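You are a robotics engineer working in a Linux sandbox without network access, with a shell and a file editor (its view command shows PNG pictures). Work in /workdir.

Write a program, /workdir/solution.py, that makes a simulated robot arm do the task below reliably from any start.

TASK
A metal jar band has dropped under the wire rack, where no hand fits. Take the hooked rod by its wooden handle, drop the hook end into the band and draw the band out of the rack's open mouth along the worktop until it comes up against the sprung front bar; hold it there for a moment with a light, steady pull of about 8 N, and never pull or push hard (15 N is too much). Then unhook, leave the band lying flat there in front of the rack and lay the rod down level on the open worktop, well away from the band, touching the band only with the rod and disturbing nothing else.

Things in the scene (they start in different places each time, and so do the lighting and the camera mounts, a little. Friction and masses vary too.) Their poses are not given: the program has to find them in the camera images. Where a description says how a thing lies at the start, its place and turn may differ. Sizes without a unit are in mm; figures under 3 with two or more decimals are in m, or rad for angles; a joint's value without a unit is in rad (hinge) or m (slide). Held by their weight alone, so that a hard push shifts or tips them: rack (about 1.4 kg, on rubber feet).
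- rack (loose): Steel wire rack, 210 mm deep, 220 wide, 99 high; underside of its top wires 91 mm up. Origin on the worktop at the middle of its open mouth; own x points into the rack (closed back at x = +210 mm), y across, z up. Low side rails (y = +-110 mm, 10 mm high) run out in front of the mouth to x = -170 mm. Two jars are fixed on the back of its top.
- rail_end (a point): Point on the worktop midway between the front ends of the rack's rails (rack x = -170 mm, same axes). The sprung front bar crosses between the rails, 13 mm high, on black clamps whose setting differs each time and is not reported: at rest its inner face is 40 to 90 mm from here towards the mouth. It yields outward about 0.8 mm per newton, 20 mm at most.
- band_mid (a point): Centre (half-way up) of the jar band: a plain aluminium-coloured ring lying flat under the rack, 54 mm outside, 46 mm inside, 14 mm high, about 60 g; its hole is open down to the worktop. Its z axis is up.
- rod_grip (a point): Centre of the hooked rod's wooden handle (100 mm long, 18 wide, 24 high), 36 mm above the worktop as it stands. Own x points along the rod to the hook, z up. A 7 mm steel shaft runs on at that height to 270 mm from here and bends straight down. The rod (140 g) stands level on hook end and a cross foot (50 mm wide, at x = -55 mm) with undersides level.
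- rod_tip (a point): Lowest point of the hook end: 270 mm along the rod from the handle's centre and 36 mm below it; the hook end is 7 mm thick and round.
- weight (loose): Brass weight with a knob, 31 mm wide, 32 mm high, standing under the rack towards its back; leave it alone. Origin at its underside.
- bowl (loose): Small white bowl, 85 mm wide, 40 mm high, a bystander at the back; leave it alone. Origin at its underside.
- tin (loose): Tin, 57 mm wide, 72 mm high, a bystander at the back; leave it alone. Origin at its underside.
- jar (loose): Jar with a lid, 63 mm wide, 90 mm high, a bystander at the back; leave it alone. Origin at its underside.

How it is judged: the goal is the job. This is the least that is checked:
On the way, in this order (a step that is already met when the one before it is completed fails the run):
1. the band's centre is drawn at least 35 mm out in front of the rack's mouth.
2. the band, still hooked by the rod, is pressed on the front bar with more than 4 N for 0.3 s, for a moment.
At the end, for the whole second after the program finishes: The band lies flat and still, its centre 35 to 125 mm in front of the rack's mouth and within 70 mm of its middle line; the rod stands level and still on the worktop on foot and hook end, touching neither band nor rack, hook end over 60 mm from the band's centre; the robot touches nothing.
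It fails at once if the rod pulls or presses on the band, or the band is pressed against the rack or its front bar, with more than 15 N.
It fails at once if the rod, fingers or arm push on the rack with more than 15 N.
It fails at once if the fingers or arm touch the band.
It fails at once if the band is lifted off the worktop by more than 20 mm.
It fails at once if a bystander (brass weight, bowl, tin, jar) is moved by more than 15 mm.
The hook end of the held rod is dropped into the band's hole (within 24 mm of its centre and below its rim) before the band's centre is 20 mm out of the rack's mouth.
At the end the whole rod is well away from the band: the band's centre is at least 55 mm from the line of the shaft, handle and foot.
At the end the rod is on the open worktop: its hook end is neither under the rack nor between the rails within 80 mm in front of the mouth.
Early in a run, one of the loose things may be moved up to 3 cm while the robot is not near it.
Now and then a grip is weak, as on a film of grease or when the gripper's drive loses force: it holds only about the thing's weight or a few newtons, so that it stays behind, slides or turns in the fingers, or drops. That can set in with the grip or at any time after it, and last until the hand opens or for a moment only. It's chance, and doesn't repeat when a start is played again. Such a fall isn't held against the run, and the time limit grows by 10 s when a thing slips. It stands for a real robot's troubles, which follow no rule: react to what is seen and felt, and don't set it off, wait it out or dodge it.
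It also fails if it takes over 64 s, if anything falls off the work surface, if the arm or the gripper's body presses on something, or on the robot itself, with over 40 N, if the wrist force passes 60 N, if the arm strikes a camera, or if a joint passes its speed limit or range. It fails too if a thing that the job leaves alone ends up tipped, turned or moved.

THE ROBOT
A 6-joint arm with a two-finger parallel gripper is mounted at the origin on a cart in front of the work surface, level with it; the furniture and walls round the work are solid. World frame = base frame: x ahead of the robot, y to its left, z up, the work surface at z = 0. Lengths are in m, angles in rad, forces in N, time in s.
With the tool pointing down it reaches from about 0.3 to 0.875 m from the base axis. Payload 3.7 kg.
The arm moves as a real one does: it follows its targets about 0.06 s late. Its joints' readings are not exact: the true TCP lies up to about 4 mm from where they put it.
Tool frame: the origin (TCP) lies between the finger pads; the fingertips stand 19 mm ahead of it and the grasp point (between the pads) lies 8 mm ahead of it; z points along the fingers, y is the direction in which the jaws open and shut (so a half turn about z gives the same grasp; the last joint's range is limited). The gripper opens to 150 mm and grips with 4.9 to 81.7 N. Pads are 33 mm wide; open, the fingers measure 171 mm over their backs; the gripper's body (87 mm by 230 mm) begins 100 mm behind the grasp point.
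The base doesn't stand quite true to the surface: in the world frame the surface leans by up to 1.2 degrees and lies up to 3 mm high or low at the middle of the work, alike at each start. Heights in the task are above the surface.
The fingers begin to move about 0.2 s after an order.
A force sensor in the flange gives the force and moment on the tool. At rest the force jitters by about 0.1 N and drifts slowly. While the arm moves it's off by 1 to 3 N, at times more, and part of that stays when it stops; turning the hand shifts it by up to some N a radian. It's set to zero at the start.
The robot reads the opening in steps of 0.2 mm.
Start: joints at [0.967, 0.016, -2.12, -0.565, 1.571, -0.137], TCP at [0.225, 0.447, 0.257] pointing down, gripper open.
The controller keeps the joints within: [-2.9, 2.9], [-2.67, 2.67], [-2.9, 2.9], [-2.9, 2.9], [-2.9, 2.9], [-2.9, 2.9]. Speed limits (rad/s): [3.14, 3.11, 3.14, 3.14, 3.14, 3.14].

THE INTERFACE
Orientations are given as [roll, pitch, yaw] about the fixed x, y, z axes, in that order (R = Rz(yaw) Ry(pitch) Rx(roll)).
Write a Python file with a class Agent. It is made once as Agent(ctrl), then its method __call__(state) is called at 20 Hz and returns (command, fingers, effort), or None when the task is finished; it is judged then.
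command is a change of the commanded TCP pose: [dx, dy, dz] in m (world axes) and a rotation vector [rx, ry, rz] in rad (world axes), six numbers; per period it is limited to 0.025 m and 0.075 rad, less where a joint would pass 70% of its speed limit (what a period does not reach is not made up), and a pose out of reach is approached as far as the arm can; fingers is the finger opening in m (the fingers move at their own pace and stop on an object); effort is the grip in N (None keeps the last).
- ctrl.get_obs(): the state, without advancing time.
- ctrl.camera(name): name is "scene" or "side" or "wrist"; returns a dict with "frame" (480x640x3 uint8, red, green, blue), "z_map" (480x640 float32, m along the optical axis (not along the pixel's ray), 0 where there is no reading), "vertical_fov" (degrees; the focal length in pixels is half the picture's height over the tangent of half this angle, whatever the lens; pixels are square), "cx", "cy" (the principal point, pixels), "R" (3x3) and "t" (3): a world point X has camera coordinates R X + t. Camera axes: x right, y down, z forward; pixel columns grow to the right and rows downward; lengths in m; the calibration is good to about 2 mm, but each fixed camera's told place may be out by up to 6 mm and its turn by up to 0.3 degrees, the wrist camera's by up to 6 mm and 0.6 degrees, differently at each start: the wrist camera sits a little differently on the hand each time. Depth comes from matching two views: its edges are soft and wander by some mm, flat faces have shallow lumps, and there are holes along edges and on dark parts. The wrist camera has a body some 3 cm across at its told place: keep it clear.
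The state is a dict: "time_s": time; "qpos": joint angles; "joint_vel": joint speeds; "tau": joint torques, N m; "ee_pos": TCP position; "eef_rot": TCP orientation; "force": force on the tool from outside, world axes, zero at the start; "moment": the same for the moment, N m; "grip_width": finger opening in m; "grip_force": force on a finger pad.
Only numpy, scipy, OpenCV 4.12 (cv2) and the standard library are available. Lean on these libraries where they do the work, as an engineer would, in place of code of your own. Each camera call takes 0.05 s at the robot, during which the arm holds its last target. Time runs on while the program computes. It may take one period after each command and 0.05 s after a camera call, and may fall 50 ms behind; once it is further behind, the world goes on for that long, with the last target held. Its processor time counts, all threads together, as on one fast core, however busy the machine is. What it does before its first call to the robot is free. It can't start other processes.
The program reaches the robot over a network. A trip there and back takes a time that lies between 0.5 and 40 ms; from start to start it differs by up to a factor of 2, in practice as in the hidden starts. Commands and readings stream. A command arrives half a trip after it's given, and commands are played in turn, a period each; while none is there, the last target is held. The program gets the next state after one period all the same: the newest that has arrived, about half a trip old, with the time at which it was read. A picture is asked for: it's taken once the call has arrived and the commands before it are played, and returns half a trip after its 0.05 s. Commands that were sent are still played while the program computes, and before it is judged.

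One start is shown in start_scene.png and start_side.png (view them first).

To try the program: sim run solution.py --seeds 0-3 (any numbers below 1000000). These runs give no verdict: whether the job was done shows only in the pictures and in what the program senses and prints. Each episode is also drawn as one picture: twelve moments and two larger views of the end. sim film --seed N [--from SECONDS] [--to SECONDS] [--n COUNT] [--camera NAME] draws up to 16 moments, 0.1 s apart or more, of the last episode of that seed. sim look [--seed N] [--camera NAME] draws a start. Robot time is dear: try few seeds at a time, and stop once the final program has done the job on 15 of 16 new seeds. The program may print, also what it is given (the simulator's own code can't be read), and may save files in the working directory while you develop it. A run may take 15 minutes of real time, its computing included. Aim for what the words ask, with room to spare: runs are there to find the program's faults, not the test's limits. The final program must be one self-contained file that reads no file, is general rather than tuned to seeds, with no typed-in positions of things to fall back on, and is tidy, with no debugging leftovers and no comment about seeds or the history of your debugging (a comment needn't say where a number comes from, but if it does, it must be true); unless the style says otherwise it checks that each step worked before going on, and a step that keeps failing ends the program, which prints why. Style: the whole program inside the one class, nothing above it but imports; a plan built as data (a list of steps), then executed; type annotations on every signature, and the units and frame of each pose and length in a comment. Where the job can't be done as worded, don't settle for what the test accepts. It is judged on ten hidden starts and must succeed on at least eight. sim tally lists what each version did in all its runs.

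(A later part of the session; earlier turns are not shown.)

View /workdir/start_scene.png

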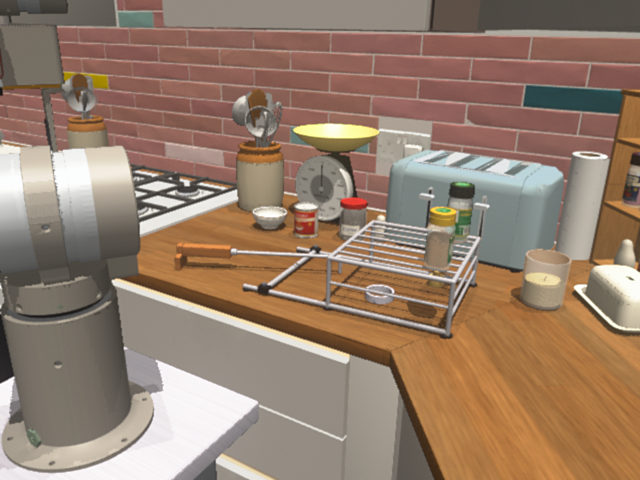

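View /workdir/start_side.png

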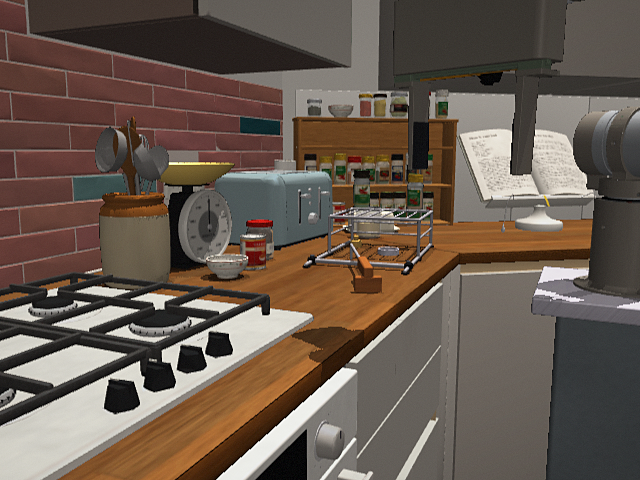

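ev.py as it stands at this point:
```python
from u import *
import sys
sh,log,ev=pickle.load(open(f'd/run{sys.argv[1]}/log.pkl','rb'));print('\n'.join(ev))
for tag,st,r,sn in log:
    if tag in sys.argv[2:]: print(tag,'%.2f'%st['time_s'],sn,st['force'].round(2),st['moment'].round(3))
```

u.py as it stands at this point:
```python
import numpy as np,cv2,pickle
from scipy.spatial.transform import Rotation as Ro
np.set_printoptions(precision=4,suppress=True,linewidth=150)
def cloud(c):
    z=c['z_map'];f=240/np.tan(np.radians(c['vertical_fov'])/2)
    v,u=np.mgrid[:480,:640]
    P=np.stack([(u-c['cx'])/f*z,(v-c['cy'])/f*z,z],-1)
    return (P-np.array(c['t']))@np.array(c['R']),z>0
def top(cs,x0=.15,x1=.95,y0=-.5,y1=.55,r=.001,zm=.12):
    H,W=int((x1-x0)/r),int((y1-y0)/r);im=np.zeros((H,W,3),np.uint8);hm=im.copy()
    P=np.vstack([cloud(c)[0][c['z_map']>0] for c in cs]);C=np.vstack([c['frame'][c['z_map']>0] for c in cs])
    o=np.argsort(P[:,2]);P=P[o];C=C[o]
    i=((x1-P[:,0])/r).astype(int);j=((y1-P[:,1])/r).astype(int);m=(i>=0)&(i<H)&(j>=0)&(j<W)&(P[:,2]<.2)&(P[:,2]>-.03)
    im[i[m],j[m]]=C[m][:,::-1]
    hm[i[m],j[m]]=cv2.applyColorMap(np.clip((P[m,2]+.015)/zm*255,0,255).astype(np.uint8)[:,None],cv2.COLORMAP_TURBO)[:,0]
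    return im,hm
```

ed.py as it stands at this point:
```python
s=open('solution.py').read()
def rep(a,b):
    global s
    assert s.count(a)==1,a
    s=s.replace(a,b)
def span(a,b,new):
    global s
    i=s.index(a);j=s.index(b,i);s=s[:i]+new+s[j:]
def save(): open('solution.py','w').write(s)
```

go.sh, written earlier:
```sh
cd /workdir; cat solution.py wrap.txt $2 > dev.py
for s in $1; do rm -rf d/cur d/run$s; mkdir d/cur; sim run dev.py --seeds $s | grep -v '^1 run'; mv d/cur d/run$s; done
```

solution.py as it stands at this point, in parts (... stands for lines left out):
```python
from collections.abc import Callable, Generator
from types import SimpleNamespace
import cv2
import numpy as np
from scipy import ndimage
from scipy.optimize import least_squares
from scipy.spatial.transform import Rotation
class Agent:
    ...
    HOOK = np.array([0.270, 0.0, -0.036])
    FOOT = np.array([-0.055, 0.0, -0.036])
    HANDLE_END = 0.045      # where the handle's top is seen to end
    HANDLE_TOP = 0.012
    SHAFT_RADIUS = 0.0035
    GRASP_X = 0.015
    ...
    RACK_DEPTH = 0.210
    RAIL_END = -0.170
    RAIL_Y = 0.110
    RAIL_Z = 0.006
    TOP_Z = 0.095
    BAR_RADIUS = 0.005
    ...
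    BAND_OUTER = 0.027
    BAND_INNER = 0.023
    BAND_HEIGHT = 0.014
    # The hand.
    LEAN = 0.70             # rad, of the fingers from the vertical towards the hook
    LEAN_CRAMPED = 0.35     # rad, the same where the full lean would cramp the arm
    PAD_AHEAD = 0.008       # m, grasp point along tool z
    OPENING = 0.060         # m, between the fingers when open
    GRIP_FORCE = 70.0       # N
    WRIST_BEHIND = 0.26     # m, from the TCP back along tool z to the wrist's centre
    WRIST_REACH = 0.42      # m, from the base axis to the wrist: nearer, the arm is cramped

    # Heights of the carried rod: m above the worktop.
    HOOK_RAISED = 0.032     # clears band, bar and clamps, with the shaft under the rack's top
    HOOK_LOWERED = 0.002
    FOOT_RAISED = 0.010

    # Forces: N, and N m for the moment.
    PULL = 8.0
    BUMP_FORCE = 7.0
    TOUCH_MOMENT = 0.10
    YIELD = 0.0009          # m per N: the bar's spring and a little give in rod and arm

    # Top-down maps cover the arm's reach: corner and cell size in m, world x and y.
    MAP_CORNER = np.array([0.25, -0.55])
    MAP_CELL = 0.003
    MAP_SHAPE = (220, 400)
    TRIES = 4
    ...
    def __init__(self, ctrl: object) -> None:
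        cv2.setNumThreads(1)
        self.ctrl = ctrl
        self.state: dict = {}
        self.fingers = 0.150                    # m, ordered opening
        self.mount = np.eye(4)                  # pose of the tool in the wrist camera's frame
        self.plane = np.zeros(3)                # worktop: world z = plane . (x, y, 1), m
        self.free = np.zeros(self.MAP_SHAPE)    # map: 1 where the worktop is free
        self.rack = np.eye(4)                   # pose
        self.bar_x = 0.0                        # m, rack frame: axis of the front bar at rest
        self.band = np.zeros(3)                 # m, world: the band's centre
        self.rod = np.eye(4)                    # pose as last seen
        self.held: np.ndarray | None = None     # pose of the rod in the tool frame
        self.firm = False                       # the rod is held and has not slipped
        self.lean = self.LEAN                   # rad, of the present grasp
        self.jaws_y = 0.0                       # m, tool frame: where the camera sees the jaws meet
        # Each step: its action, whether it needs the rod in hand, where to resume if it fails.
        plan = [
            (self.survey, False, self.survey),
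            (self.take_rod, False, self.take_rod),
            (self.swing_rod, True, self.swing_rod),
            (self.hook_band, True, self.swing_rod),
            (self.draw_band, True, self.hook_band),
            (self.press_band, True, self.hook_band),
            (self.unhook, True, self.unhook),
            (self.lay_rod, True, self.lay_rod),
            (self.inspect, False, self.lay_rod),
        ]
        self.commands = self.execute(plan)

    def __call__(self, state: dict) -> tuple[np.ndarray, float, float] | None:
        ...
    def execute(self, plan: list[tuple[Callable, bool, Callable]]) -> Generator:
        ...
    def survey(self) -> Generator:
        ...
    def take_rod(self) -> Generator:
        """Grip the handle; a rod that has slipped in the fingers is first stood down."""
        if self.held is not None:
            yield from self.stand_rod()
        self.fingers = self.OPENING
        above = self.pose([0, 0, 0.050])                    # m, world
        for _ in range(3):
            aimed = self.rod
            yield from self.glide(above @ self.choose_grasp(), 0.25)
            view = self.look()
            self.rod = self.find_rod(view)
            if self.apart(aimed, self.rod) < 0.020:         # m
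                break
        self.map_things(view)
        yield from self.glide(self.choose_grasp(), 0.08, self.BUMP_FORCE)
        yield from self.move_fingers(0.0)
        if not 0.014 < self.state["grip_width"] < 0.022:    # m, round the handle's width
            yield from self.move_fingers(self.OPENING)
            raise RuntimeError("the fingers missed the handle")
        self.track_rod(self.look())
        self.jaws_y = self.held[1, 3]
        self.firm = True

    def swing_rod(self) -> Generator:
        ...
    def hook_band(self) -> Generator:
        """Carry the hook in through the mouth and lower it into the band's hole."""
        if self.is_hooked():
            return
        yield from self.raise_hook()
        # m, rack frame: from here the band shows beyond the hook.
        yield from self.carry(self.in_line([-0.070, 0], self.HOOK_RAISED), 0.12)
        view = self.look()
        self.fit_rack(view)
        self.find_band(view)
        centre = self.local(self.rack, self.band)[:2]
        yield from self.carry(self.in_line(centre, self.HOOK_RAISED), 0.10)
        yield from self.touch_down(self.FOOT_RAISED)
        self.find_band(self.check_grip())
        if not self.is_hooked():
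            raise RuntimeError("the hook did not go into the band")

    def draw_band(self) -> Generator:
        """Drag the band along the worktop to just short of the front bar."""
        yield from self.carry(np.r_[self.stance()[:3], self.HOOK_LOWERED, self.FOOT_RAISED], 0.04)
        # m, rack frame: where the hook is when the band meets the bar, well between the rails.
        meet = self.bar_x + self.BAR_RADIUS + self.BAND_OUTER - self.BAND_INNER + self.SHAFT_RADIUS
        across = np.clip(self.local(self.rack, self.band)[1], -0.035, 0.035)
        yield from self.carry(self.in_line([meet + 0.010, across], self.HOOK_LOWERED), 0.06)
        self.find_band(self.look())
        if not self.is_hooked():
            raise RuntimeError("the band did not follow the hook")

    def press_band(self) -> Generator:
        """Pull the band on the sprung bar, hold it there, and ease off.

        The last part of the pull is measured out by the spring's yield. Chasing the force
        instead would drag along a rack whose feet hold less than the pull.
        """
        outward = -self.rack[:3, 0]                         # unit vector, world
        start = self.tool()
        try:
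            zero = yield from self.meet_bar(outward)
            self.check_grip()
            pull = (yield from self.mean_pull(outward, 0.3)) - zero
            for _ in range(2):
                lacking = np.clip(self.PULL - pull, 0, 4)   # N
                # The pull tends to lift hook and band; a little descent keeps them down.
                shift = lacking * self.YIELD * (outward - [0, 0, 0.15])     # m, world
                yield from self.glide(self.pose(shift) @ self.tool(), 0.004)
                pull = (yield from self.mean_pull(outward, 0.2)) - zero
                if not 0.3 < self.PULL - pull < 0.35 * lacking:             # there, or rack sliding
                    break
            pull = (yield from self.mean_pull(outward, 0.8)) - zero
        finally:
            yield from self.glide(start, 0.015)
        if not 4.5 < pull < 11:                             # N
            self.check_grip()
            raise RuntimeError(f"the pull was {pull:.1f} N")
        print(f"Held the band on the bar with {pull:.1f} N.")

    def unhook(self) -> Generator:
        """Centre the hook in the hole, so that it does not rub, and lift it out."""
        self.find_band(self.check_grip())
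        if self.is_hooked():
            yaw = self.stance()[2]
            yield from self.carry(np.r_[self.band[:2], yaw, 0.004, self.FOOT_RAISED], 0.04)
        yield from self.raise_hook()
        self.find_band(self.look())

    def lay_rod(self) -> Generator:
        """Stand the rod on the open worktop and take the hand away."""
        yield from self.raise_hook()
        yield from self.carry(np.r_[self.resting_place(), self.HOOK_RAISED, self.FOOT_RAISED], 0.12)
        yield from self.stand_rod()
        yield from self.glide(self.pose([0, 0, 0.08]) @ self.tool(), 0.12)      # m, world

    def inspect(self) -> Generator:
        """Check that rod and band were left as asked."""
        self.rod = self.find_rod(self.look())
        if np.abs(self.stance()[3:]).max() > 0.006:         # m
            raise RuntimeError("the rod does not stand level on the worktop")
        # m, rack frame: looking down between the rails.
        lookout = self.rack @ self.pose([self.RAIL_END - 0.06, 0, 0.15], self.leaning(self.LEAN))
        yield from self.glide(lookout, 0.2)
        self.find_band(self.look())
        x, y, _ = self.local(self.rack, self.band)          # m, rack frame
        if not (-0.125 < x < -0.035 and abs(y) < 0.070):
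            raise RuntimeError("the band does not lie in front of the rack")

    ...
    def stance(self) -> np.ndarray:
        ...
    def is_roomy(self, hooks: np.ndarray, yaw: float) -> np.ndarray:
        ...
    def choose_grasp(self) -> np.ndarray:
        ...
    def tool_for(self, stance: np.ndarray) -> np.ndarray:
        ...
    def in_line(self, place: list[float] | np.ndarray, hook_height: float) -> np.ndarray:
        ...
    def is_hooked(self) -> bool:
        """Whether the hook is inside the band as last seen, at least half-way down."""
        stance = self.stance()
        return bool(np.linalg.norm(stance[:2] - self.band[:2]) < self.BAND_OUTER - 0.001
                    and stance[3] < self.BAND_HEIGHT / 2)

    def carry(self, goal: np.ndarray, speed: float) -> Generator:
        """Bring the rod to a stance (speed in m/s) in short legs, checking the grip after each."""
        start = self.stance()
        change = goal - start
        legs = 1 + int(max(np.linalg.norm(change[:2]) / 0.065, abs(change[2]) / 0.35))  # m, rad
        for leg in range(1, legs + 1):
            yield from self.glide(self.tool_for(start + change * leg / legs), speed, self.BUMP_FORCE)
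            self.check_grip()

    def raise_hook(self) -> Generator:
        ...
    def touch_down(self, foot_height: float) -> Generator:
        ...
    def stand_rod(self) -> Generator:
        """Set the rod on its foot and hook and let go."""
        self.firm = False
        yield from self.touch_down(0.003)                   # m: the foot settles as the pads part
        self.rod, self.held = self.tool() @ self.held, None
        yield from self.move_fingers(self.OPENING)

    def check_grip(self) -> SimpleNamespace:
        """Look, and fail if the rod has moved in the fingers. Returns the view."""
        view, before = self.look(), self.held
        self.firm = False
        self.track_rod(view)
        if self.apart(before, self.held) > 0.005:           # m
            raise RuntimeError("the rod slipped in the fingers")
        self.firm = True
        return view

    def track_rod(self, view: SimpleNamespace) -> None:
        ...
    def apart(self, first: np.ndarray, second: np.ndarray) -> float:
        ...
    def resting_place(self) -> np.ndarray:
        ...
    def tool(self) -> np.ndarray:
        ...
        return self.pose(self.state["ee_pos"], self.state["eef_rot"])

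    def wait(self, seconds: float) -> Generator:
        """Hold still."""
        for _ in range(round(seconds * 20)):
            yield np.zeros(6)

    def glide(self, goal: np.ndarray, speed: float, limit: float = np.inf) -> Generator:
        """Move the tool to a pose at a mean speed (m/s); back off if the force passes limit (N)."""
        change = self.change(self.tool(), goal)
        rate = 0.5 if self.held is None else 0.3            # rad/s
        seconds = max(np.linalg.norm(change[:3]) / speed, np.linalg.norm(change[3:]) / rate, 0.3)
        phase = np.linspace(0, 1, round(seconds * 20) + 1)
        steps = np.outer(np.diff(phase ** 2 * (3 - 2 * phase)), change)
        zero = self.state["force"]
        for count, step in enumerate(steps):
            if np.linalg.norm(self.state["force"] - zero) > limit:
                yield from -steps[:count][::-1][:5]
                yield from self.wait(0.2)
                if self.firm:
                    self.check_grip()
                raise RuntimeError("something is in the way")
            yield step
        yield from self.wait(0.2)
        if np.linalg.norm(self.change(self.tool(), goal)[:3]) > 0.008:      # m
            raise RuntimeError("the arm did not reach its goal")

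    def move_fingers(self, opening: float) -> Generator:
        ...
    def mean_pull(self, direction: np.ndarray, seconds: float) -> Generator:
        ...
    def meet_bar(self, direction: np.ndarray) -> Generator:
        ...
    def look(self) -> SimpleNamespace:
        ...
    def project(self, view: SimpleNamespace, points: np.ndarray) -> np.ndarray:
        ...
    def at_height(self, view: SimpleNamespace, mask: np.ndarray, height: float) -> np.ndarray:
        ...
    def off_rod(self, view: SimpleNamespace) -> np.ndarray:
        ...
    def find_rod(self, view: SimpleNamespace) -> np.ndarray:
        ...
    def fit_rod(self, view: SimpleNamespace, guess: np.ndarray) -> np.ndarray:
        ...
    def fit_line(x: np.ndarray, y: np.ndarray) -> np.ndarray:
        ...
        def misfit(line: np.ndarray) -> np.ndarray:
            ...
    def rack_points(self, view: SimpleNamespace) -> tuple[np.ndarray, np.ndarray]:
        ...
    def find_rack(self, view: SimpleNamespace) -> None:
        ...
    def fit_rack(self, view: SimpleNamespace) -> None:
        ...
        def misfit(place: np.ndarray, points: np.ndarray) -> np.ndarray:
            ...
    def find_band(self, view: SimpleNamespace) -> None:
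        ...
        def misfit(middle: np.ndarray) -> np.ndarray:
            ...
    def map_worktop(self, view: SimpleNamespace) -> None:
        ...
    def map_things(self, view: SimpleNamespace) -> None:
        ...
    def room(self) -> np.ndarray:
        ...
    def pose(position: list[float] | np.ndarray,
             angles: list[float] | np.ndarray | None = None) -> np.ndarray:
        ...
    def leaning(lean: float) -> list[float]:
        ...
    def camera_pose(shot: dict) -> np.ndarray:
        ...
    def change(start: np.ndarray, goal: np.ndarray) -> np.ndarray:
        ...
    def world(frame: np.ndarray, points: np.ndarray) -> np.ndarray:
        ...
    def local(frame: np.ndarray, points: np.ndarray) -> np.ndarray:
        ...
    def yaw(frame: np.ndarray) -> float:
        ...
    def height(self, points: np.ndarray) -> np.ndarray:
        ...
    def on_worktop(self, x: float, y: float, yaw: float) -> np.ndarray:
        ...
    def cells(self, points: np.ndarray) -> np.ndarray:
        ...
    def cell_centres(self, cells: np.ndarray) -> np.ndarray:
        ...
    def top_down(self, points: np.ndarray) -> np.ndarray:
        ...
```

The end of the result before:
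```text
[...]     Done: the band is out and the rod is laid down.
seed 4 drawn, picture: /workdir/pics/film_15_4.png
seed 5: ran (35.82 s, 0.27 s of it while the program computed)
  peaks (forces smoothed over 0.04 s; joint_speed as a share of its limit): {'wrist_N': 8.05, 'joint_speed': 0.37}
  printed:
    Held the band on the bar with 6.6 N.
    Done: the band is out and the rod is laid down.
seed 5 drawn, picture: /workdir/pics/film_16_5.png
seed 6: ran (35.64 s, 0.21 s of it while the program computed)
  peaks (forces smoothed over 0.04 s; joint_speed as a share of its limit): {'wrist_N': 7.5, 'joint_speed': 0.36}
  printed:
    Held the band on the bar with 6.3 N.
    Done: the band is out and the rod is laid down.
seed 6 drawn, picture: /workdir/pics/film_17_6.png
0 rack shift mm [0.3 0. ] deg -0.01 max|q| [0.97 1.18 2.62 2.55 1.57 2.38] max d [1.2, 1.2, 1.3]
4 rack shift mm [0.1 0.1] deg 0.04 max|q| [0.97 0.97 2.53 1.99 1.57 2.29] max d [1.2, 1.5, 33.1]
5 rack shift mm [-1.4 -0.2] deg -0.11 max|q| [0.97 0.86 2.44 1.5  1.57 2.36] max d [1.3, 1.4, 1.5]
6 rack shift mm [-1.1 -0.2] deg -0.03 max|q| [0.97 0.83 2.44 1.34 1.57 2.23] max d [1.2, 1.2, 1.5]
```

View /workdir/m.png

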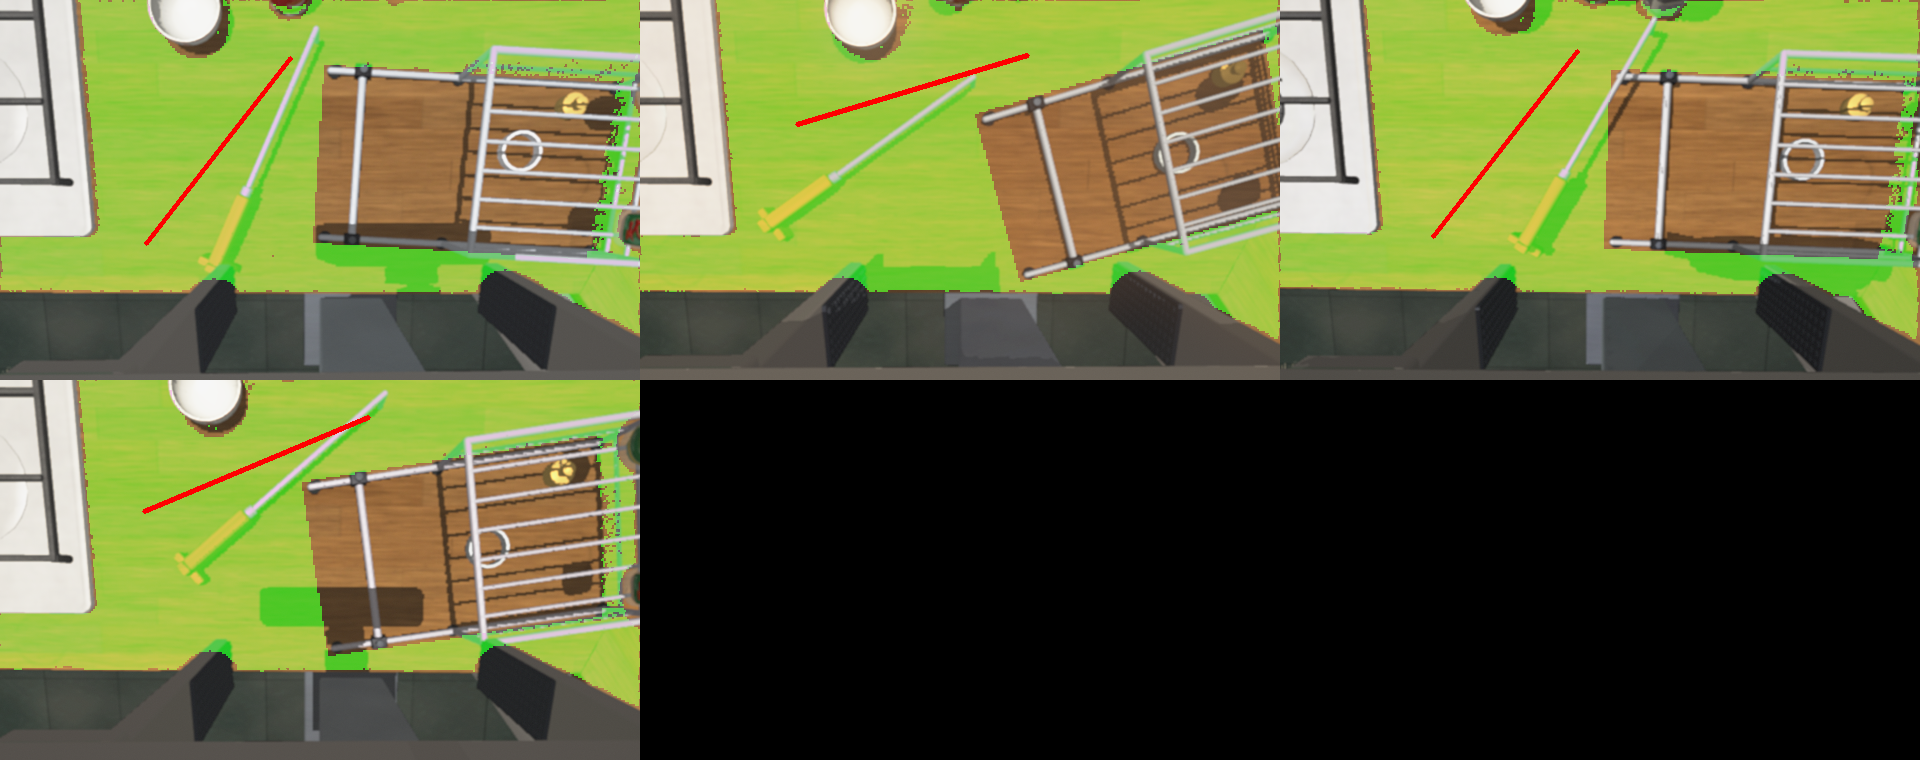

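```bash
cd /workdir; python3 ev.py 4 | sed -n 4,26p; sed -i 's/WRIST_REACH = 0.42/WRIST_REACH = 0.44/' solution.py
cat > weak.sh <<'E'
cat > /workdir/x.txt <<X
_B=Agent
class Agent(_B):
    w=0;t0=None
    def __call__(s,st):
        r=_B.__call__(s,st)
        if s.t0 is None and s.tag=='$2': s.t0=st['time_s']
        if s.w==0 and s.t0 is not None and st['time_s']>s.t0+$3: s.w=1;print('weak at',round(st['time_s'],1))
        if r and s.w==1:
            if r[1]>.03: s.w=2
            else: r=(r[0],r[1],4.9)
        return r
X
bash /workdir/go.sh $1 x.txt
E
bash weak.sh 0 press_band 1.6; bash weak.sh 5 hook_band 0.9;  bash weak.sh 6 lay_rod 0.8; bash weak.sh 3 hook_band 4.6
```

```text
2.50 > take_rod
4.61 rod [0.4561 0.312  0.035 ] -0.5086941013070433 [-0.0009  0.0005]
5.16 rod [0.4556 0.3117 0.0355] -0.5074319512769552 [-0.0007  0.001 ]
6.66 held d=0.0 [0.1733 0.0001 0.2005] [ 0.6918  0.1811 -0.5077 -0.0002  0.0002] 69.87932324409485 0.017794
6.66 < take_rod [ 0.6918  0.1811 -0.5077 -0.0002  0.0002]
6.66 > swing_rod
6.66 < swing_rod [ 0.6918  0.1811 -0.5077 -0.0002  0.0002]
6.66 > hook_band
7.47 held d=33.1 [ 0.1478 -0.0012  0.2217] [ 0.6892  0.1846 -0.4982 -0.0006  0.0009] 8.3766371011734 0.018011
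7.47 < hook_band [ 0.6892  0.1846 -0.4982 -0.0006  0.0009]
7.47 > take_rod
7.47 > stand_rod
7.47 > touch_down
8.32 < touch_down [ 0.689   0.1837 -0.4993 -0.0022  0.0024]
9.12 < stand_rod [ 0.689   0.1837 -0.4993 -0.0022  0.0024]
9.62 rod [0.4525 0.3136 0.0353] -0.4992229806314088 [-0.0007  0.0007]
11.18 held d=0.0 [ 0.173  -0.0006  0.1991] [ 0.689   0.1841 -0.4977 -0.0001  0.0002] 69.94505167007446 0.017794
11.18 < take_rod [ 0.689   0.1841 -0.4977 -0.0001  0.0002]
11.18 > swing_rod
11.18 < swing_rod [ 0.689   0.1841 -0.4977 -0.0001  0.0002]
11.18 > hook_band
11.97 held d=1.1 [ 0.173  -0.0012  0.1988] [ 0.6894  0.1857 -0.4912  0.0323  0.01  ] 69.94486927986145 0.017794
13.07 held d=0.6 [ 0.1729 -0.0009  0.1992] [ 0.6546  0.1394 -0.7552  0.0317  0.01  ] 69.94422554969788 0.017794
seed 0: ran (61.14 s, 0.35 s of it while the program computed)
  peaks (forces smoothed over 0.04 s; joint_speed as a share of its limit): {'wrist_N': 7.56, 'joint_speed': 0.63}
  printed:
    6.5 s, swing_rod: the rod slipped in the fingers
    weak at 33.7
    37.1 s, press_band: the rod slipped in the fingers
    Held the band on the bar with 7.8 N.
    Done: the band is out and the rod is laid down.
seed 0 drawn, picture: /workdir/pics/film_18_0.png
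seed 5: ran (35.16 s, 0.26 s of it while the program computed)
  peaks (forces smoothed over 0.04 s; joint_speed as a share of its limit): {'wrist_N': 7.93, 'joint_speed': 0.37}
  printed:
    weak at 8.0
    Held the band on the bar with 5.9 N.
    Done: the band is out and the rod is laid down.
seed 5 drawn, picture: /workdir/pics/film_19_5.png
seed 6: ran (35.69 s, 0.26 s of it while the program computed)
  peaks (forces smoothed over 0.04 s; joint_speed as a share of its limit): {'wrist_N': 7.5, 'joint_speed': 0.36}
  printed:
    Held the band on the bar with 6.3 N.
    weak at 28.0
    Done: the band is out and the rod is laid down.
seed 6 drawn, picture: /workdir/pics/film_20_6.png
seed 3: ran (34.09 s, 0.26 s of it while the program computed)
  peaks (forces smoothed over 0.04 s; joint_speed as a share of its limit): {'wrist_N': 7.04, 'joint_speed': 0.33}
  printed:
    weak at 11.2
    Held the band on the bar with 5.9 N.
    Done: the band is out and the rod is laid down.
seed 3 drawn, picture: /workdir/pics/film_21_3.png
```

```bash
cd /workdir; python3 ev.py 0 | cut -c1-125; python3 ev.py 5 | grep held | cut -c1-125 | head -12
```

View /workdir/pics/film_18_0.png

```text
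0.00 > survey
2.50 rod [0.4521 0.2369 0.0386] -0.4358136788522393 [-0.0007 -0.0003]
2.50 < survey [ 0.6966  0.123  -0.4358 -0.0007 -0.0003]
2.50 > take_rod
4.05 rod [0.4554 0.2202 0.0374] -0.43339592714864755 [0.0002 0.0004]
5.65 held d=0.0 [ 0.227  -0.0002  0.1291] [ 0.7001  0.1061 -0.426   0.0002  0.0007] 69.94797706604004 0.017794
5.65 < take_rod [ 0.7001  0.1061 -0.426   0.0002  0.0007]
5.65 > swing_rod
6.45 held d=31.5 [ 0.2142 -0.0006  0.1579] [ 0.6997  0.107  -0.4231  0.0001  0.0008] 3.639981262385845 0.018011
6.45 < swing_rod [ 0.6997  0.107  -0.4231  0.0001  0.0008]
6.45 > take_rod
6.45 > stand_rod
6.45 > touch_down
7.75 < touch_down [ 0.7     0.1064 -0.4242 -0.0041  0.0031]
8.55 < stand_rod [ 0.7     0.1064 -0.4242 -0.0041  0.0031]
9.05 rod [0.4548 0.2175 0.0376] -0.4265571073420398 [0.0002 0.0004]
10.61 held d=0.0 [0.2281 0.0002 0.1283] [ 0.701   0.1075 -0.4181  0.0002  0.0005] 69.85527634620667 0.017794
10.61 < take_rod [ 0.701   0.1075 -0.4181  0.0002  0.0005]
10.61 > swing_rod
11.41 held d=0.5 [ 0.2278 -0.      0.1283] [ 0.7007  0.1082 -0.4159  0.0318  0.0103] 69.8528802394867 0.017794
12.66 held d=1.3 [0.228  0.0008 0.1283] [ 0.6606  0.0817 -0.7254  0.0319  0.0109] 69.8537814617157 0.017794
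13.91 held d=0.8 [0.2278 0.0003 0.1283] [ 0.621   0.0576 -1.0167  0.0316  0.0107] 69.85315561294556 0.017794
15.17 held d=0.4 [0.2282 0.0004 0.1281] [ 0.5805  0.032  -1.3224  0.032   0.0104] 69.85393524169922 0.017794
16.42 held d=0.7 [0.2278 0.0008 0.1282] [ 0.5399  0.0063 -1.6284  0.0307  0.0101] 69.8529303073883 0.017794
16.42 > take_rod
16.42 > stand_rod
16.42 > touch_down
18.62 < touch_down [ 0.5399  0.0063 -1.6277 -0.0003  0.0031]
19.42 < stand_rod [ 0.5399  0.0063 -1.6277 -0.0003  0.0031]
20.32 rod [0.556  0.2771 0.0351] -1.6287342645875413 [-0.0001  0.0003]
21.87 held d=0.0 [ 0.1717 -0.0001  0.1995] [ 0.5426  0.0071 -1.6237 -0.0002  0.0007] 69.99114274978638 0.017794
21.87 < take_rod [ 0.5426  0.0071 -1.6237 -0.0002  0.0007]
21.87 < swing_rod [ 0.5426  0.0071 -1.6237 -0.0002  0.0007]
21.87 > hook_band
22.68 held d=0.4 [ 0.1721 -0.0002  0.1995] [ 0.5434  0.0078 -1.6229  0.0329  0.0109] 69.99088883399963 0.017794
23.23 held d=0.2 [ 0.1719 -0.0002  0.1994] [ 0.5401  0.0116 -1.6245  0.0315  0.0091] 69.99086380004883 0.017794
23.23 band [0.0844 0.0213 0.007 ] hook [-0.0716 -0.0041 -0.0005] bar -0.1293
24.02 held d=0.7 [ 0.1722 -0.0008  0.1994] [ 0.5459 -0.0414 -1.6218  0.0317  0.0095] 69.99081015586853 0.017794
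24.78 held d=0.6 [ 0.1719 -0.0004  0.1994] [ 0.5513 -0.0927 -1.6261  0.0316  0.0098] 69.99071717262268 0.017794
25.58 held d=0.9 [ 0.1726 -0.0005  0.1991] [ 0.5572 -0.1457 -1.6217  0.0324  0.0089] 69.99125361442566 0.017794
25.58 > touch_down
27.63 < touch_down [ 0.5577 -0.1451 -1.6208  0.0005  0.0103]
27.63 held d=0.6 [ 0.172  -0.0006  0.1993] [ 0.5579 -0.1448 -1.6201 -0.0004  0.0104] 69.99180793762207 0.017794
27.63 band [0.0864 0.02   0.0078] hook [ 0.0836  0.0218 -0.0016] bar -0.1293
27.63 < hook_band [ 0.5579 -0.1448 -1.6201 -0.0004  0.0104]
27.63 > draw_band
28.18 held d=0.3 [ 0.172  -0.0007  0.1995] [ 0.558  -0.1449 -1.6196  0.002   0.0107] 69.99145746231079 0.017794
29.49 held d=1.0 [0.1724 0.     0.1995] [ 0.5599 -0.0813 -1.625   0.0021  0.0097] 69.99104261398315 0.017794
30.79 held d=0.8 [ 0.172  -0.0006  0.1996] [ 0.564  -0.0178 -1.6175  0.002   0.0106] 69.99113917350769 0.017794
32.09 held d=1.0 [ 0.1718 -0.0001  0.1995] [ 0.5655  0.0457 -1.6274  0.0021  0.0102] 69.99113202095032 0.017794
32.09 band [-0.0874  0.0194  0.0071] hook [-0.107   0.0195 -0.0003] bar -0.1293
32.09 < draw_band [ 0.5655  0.0457 -1.6274  0.0021  0.0102]
32.09 > press_band
35.30 held d=12.5 [ 0.176  -0.0003  0.2059] [ 0.5665  0.0615 -1.6251  0.0001  0.    ] 4.903273433446884 0.018011
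37.10 < press_band [ 0.5651  0.0388 -1.6249 -0.0004  0.0001]
37.10 > take_rod
37.10 > stand_rod
37.10 > touch_down
37.95 < touch_down [ 0.5651  0.0388 -1.6248 -0.0016  0.003 ]
38.75 < stand_rod [ 0.5651  0.0388 -1.6248 -0.0016  0.003 ]
39.25 rod [0.5793 0.308  0.0344] -1.6222235524002486 [ 0.0002 -0.0002]
40.80 held d=0.0 [0.1715 0.0001 0.1987] [ 0.5659  0.0384 -1.6159 -0.0002  0.0007] 69.9281108379364 0.017794
40.80 < take_rod [ 0.5659  0.0384 -1.6159 -0.0002  0.0007]
40.80 > hook_band
40.80 < hook_band [ 0.5659  0.0384 -1.6159 -0.0002  0.0007]
40.80 > draw_band
41.35 held d=0.4 [0.1717 0.0003 0.1988] [ 0.5663  0.0388 -1.6168  0.003   0.0112] 69.92745637893677 0.017794
41.91 held d=0.9 [0.1714 0.0009 0.1988] [ 0.5649  0.0454 -1.6277  0.0007  0.0087] 69.92739200592041 0.017794
41.91 band [-0.0969  0.0191  0.0071] hook [-0.1067  0.0189 -0.0003] bar -0.1293
41.91 < draw_band [ 0.5649  0.0454 -1.6277  0.0007  0.0087]
41.91 > press_band
44.21 held d=0.7 [0.1718 0.0003 0.1986] [ 0.5658  0.0613 -1.624   0.0014  0.0084] 69.92742776870728 0.017794
48.76 < press_band [ 0.5656  0.046  -1.6241  0.0008  0.0088]
48.76 > unhook
48.76 held d=0.6 [0.1715 0.0002 0.1986] [ 0.5657  0.0463 -1.6222  0.0005  0.0089] 69.92710590362549 0.017794
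48.76 band [-0.097   0.0163  0.0071] hook [-0.1076  0.0196 -0.0003] bar -0.1293
49.32 held d=0.3 [0.1717 0.0001 0.1987] [ 0.5616  0.0353 -1.6229  0.0045  0.0104] 69.92715239524841 0.017794
49.87 held d=0.4 [0.1716 0.0002 0.1986] [ 0.562   0.0363 -1.624   0.0316  0.0099] 69.92754220962524 0.017794
49.87 band [-0.0967  0.0153  0.0068] hook [-0.0975  0.0165 -0.0003] bar -0.1293
49.87 < unhook [ 0.562   0.0363 -1.624   0.0316  0.0099]
49.87 > lay_rod
51.22 held d=0.2 [0.1716 0.0002 0.1988] [ 0.5978  0.0775 -1.3149  0.0325  0.0097] 69.92744207382202 0.017794
52.48 held d=1.1 [ 0.1721 -0.      0.1987] [ 0.6358  0.118  -1.0056  0.0334  0.0099] 69.92723822593689 0.017794
53.73 held d=0.6 [ 0.1717 -0.0003  0.1987] [ 0.6713  0.1598 -0.6978  0.0313  0.009 ] 69.92789626121521 0.017794
53.73 > stand_rod
53.73 > touch_down
55.98 < touch_down [ 0.6716  0.1601 -0.6978 -0.0002  0.0037]
56.77 < stand_rod [ 0.6716  0.1601 -0.6978 -0.0002  0.0037]
57.62 < lay_rod [ 0.6716  0.1601 -0.6978 -0.0002  0.0037]
57.62 > inspect
57.62 rod [0.4667 0.3355 0.035 ] -0.7168856831645294 [-0.0003  0.0005]
59.73 band [-0.0997  0.0164  0.0074] hook [-0.2247  0.118   0.0004] bar -0.1293
59.73 < inspect [ 0.67    0.1581 -0.7169 -0.0023  0.0011]
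7.08 held d=0.0 [ 0.1723 -0.      0.1982] [ 0.6476  0.1302 -0.763  -0.0002  0.0005] 69.81421709060669 0.017794
7.88 held d=0.6 [0.1722 0.0004 0.198 ] [ 0.6472  0.1307 -0.7646  0.0321  0.0098] 69.81536507606506 0.017794
8.97 held d=1.4 [0.1713 0.0014 0.198 ] [ 0.6013  0.0931 -1.0261  0.031   0.0104] 4.8996419459581375 0.018011
10.08 held d=0.9 [0.1712 0.002  0.1978] [ 0.5565  0.0548 -1.2859  0.0316  0.0102] 4.899679496884346 0.018011
11.18 held d=1.4 [0.1713 0.0012 0.198 ] [ 0.5128  0.0173 -1.5314  0.0311  0.0093] 4.899646192789078 0.018011
11.94 held d=1.0 [0.1716 0.0018 0.198 ] [ 0.5087 -0.0262 -1.5392  0.0315  0.0094] 4.899795278906822 0.018011
12.64 held d=0.6 [0.1716 0.0018 0.1978] [ 0.507  -0.0686 -1.5349  0.0319  0.0098] 4.899624511599541 0.018011
13.35 held d=0.8 [0.1712 0.002  0.1978] [ 0.5033 -0.112  -1.5418  0.0315  0.01  ] 4.899598583579063 0.018011
15.65 held d=0.8 [0.1718 0.0015 0.1976] [ 0.504  -0.1119 -1.5374 -0.0007  0.0107] 4.89978700876236 0.018011
16.21 held d=0.8 [0.1722 0.0019 0.1975] [ 0.5039 -0.1121 -1.5398  0.0026  0.0098] 4.900076240301132 0.018011
17.21 held d=0.3 [0.1721 0.0017 0.1974] [ 0.5028 -0.0657 -1.5375  0.0022  0.0095] 4.899331256747246 0.018011
18.21 held d=0.3 [0.1722 0.0017 0.1975] [ 0.5011 -0.0211 -1.54    0.0021  0.01  ] 4.899646639823914 0.018011
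```

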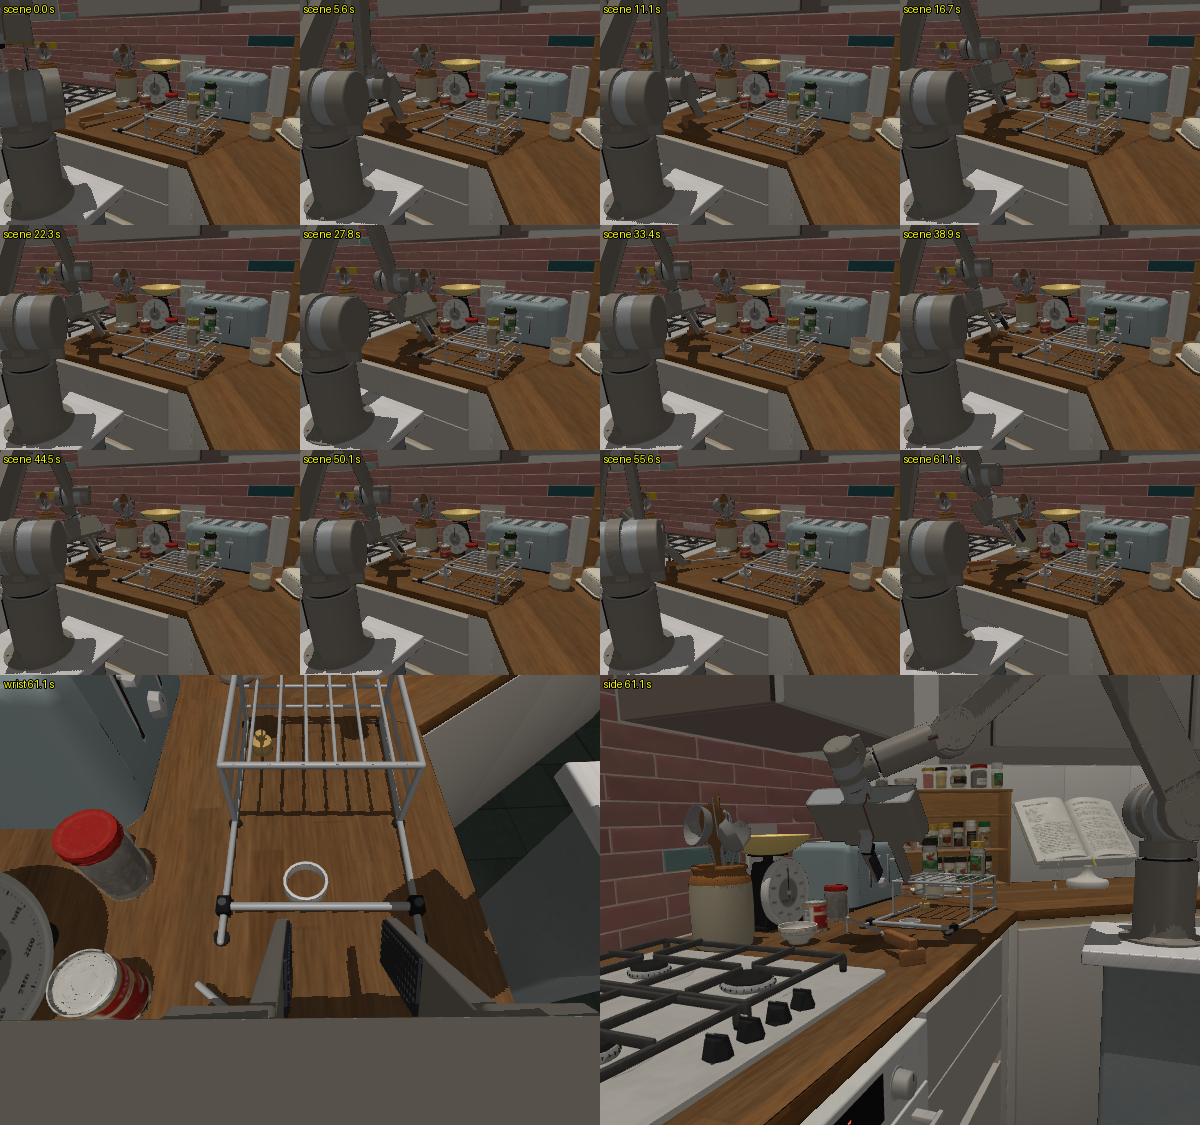

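```bash
cd /workdir; cat > mo.py <<'E'
from u import *
import sys
for s in sys.argv[1:]:
  _,log,ev=pickle.load(open(f'd/run{s}/log.pkl','rb'))
  T=[float(e.split()[0]) for e in ev if 'held d' in e];o=[]
  for a,b in zip(T,T[1:]):
    L=[l for l in log if a-.01<=l[1]['time_s']<b]
    if len({l[0] for l in L})>1: continue
    m=np.array([l[1]['moment']@Ro.from_euler('xyz',l[1]['eef_rot']).as_matrix() for l in L]);f=np.array([l[1]['force'] for l in L])
    o.append('%s %.2f/%.1f'%(L[0][0][:2],(m[:,1]-m[0,1]).max(),np.linalg.norm(f-f[0],axis=1).max()))
  print(s,' | '.join(o))
_,log,ev=pickle.load(open('d/run0/log.pkl','rb'));print([round(l[1]['grip_force'],1) for l in log if 5.4<l[1]['time_s']<8])
E
python3 mo.py 0 3 4 5 6
```

```text
0 sw 0.02/1.6 | sw 0.00/2.2 | sw 0.11/2.8 | sw 0.08/3.5 | sw 0.04/3.2 | ho 0.00/2.1 | ho 0.03/1.5 | ho 0.08/2.8 | ho 0.11/2.2 | ho 0.09/2.9 | to 0.37/1.6 | dr 0.02/1.2 | dr 0.15/1.4 | dr 0.09/1.2 | dr 0.09/1.2 | pr 1.37/6.5 | dr 0.00/2.0 | pr 0.73/4.3 | un 0.07/1.4 | la 0.04/2.8 | la 0.03/3.0
3 ho 0.00/2.1 | ho 0.09/1.6 | ho 0.07/1.1 | ho 0.05/2.0 | ho 0.04/1.4 | ho 0.09/2.4 | ho 0.12/2.8 | ho 0.12/2.3 | to 0.23/0.9 | dr 0.01/1.2 | dr 0.16/2.1 | dr 0.10/1.4 | pr 0.87/5.3 | un 0.04/1.2 | la 0.03/2.3 | la 0.02/2.2 | la 0.03/2.3
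4 ho 0.00/2.6 | ho 0.02/1.8 | ho 0.05/1.6 | ho 0.00/2.4 | ho 0.00/1.4 | ho 0.09/1.6 | ho 0.10/1.9 | ho 0.08/2.1 | to 0.49/2.1 | dr 0.01/1.6 | dr 0.17/2.0 | dr 0.10/1.0 | pr 0.82/5.0 | pr 0.70/5.9 | un 0.01/1.2 | la 0.05/2.0 | la 0.06/1.8 | la 0.06/1.2 | la 0.04/1.6
5 ho 0.00/2.1 | ho 0.03/1.9 | ho 0.00/2.0 | ho 0.02/1.9 | ho 0.10/1.8 | ho 0.11/2.3 | ho 0.08/2.1 | to 0.28/2.0 | dr 0.01/0.9 | dr 0.13/1.8 | dr 0.10/1.4 | pr 0.86/5.4 | un 0.05/0.9 | un 0.03/1.7 | la 0.04/1.7 | la 0.06/1.8 | la 0.07/2.3
6 ho 0.00/1.9 | ho 0.06/1.8 | ho 0.10/1.8 | ho 0.06/1.9 | ho 0.08/1.8 | ho 0.11/2.0 | ho 0.11/2.1 | ho 0.09/2.5 | to 0.34/1.0 | dr 0.02/1.4 | dr 0.08/2.1 | dr 0.06/1.8 | pr 0.84/4.6 | un 0.03/0.9 | la 0.00/2.9 | la 0.06/3.1 | la 0.01/3.2
[0.0, 70.0, 69.9, 69.9, 69.9, 7.0, 3.9, 3.7, 3.6, 3.6, 3.6, 3.6, 3.6, 3.6, 3.6, 3.6, 3.6, 3.6, 3.6, 3.6, 3.6, 3.6, 3.6, 3.6, 3.6, 3.6, 3.6, 3.6, 3.6, 3.6, 3.6, 3.6, 3.6, 3.6, 3.6, 3.6, 3.6, 3.6, 3.6, 3.6, 3.6, 3.6, 3.6, 3.6, 3.6, 3.6, 3.6, 3.6, 3.6]
```

```bash
cd /workdir; python3 - <<'E'
from ed import *
rep("    BUMP_FORCE = 7.0\n","    BUMP_FORCE = 6.0\n    BUMP_MOMENT = 0.5\n")
rep("# Forces: N, and N m for the moment.","# Forces in N and moments in N m.")
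span("    def glide(","        change = self.change(self.tool(), goal)",'''    def feels_trouble(self, before: dict) -> bool:
        """Whether, since an earlier state, hand or hook has met something or the grip is weak."""
        return bool(np.linalg.norm(self.state["force"] - before["force"]) > self.BUMP_FORCE
                    or abs(self.state["moment"][2] - before["moment"][2]) > self.BUMP_MOMENT
                    or (self.firm and self.is_weak()))

    def is_weak(self) -> bool:
        """Whether the pads press with much less than the ordered force."""
        return self.state["grip_force"] < 0.3 * self.GRIP_FORCE

    def glide(self, goal: np.ndarray, speed: float, guarded: bool = False) -> Generator:
        """Move the tool to a pose at a mean speed (m/s); a guarded move backs off on trouble."""
''')
rep('''        zero = self.state["force"]
        for count''','''        before = self.state
        for count''')
rep('if np.linalg.norm(self.state["force"] - zero) > limit:',"if guarded and self.feels_trouble(before):")
rep('"something is in the way"','"a jolt was felt on the way"')
rep("0.08, self.BUMP_FORCE)","0.08, True)");rep("speed, self.BUMP_FORCE)","speed, True)")
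rep('''            raise RuntimeError("the rod slipped in the fingers")
''','''            raise RuntimeError("the rod slipped in the fingers")
        if self.is_weak():
            raise RuntimeError("the grip has lost its force")
''')
rep("Look, and fail if the rod has moved in the fingers. Returns the view.","Look, and fail if the rod has moved in the fingers or the grip is weak.")
rep("def check_grip(self) -> SimpleNamespace:","def check_grip(self) -> None:")
rep("        self.firm = True\n        return view\n","        self.firm = True\n")
rep('''        """Whether the hook is inside the band as last seen, at least half-way down."""
''','''        """Look whether the hook is inside the band, at least half-way down."""
        try:
            self.find_band(self.look())
        except RuntimeError:
            return False
''')
rep('''        self.find_band(self.check_grip())
        if not''','''        self.check_grip()
        if not''')
rep("self.find_band(self.check_grip())","self.check_grip()")
rep('''        self.find_band(self.look())
        if not self.is_hooked():''','''        if not self.is_hooked():''')
rep("            (self.inspect, False, self.lay_rod),\n","            (self.inspect_rod, False, self.lay_rod),\n            (self.inspect_band, False, self.swing_rod),\n")
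rep('''def inspect(self) -> Generator:
        """Check that rod and band were left as asked."""
''','''def inspect_rod(self) -> Generator:
        """Take the hand away and check that the rod stands level."""
        yield from self.glide(self.pose([0, 0, 0.08]) @ self.tool(), 0.12)      # m, world
''')
rep('''        yield from self.stand_rod()
        yield from self.glide(self.pose([0, 0, 0.08]) @ self.tool(), 0.12)      # m, world
''','''        yield from self.stand_rod()
''')
rep("Stand the rod on the open worktop and take the hand away.","Stand the rod on the open worktop, away from the band.")
rep('''        # m, rack frame: looking down between''','''
    def inspect_band(self) -> Generator:
        """Check that the band lies flat in front of the rack."""
        # m, rack frame: looking down between''')
save()
E
sed -i 's/lay_rod inspect /lay_rod inspect_rod inspect_band /' wrap.txt
cat > weak.sh <<'E'
# seed, step, delay, duration of a total loss of grip; the pad force reading is hidden, as with grease
cat > /workdir/x.txt <<X
_B=Agent
class Agent(_B):
    w=0;t0=None
    def __call__(s,st):
        if s.w: st['grip_force']=70.
        r=_B.__call__(s,st)
        if s.t0 is None and s.tag=='$2': s.t0=st['time_s']
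        if s.w==0 and s.t0 is not None and st['time_s']>s.t0+$3: s.w=1;print('loose at',round(st['time_s'],1))
        if r and s.w==1:
            if r[1]>.03 or st['time_s']>s.t0+$3+$4: s.w=2
            else: r=(r[0],.0186,r[2])
        return r
X
bash /workdir/go.sh $1 x.txt
E
bash weak.sh 2 hook_band 0.9 99;  bash weak.sh 7 lay_rod 0.1 0.4; bash weak.sh 8 draw_band 1.6 99; bash weak.sh 3 hook_band 4.7 99
```

```text
seed 2: ran (43.72 s, 0.28 s of it while the program computed)
  peaks (forces smoothed over 0.04 s; joint_speed as a share of its limit): {'wrist_N': 6.54, 'joint_speed': 0.52}
  printed:
    loose at 6.8
    7.8 s, hook_band: the rod slipped in the fingers
    Held the band on the bar with 5.6 N.
    Done: the band is out and the rod is laid down.
seed 2 drawn, picture: /workdir/pics/film_22_2.png
seed 7: ran (50.97 s, 0.34 s of it while the program computed)
  peaks (forces smoothed over 0.04 s; joint_speed as a share of its limit): {'wrist_N': 7.4, 'joint_speed': 0.47}
  printed:
    Held the band on the bar with 6.0 N.
    loose at 33.5
    34.0 s, lay_rod: the rod slipped in the fingers
    38.9 s, lay_rod: the rod slipped in the fingers
    Done: the band is out and the rod is laid down.
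seed 7 drawn, picture: /workdir/pics/film_23_7.png
seed 8: ran (39.83 s, 0.24 s of it while the program computed)
  peaks (forces smoothed over 0.04 s; joint_speed as a share of its limit): {'wrist_N': 7.73, 'joint_speed': 0.34}
  printed:
    loose at 15.3
    16.6 s, draw_band: the rod slipped in the fingers
    Held the band on the bar with 6.1 N.
    Done: the band is out and the rod is laid down.
seed 8 drawn, picture: /workdir/pics/film_24_8.png
seed 3: ran (41.98 s, 0.32 s of it while the program computed)
  peaks (forces smoothed over 0.04 s; joint_speed as a share of its limit): {'wrist_N': 7.06, 'joint_speed': 0.33}
  printed:
    loose at 11.3
    12.2 s, hook_band: the rod slipped in the fingers
    Held the band on the bar with 5.5 N.
    Done: the band is out and the rod is laid down.
seed 3 drawn, picture: /workdir/pics/film_25_3.png
```

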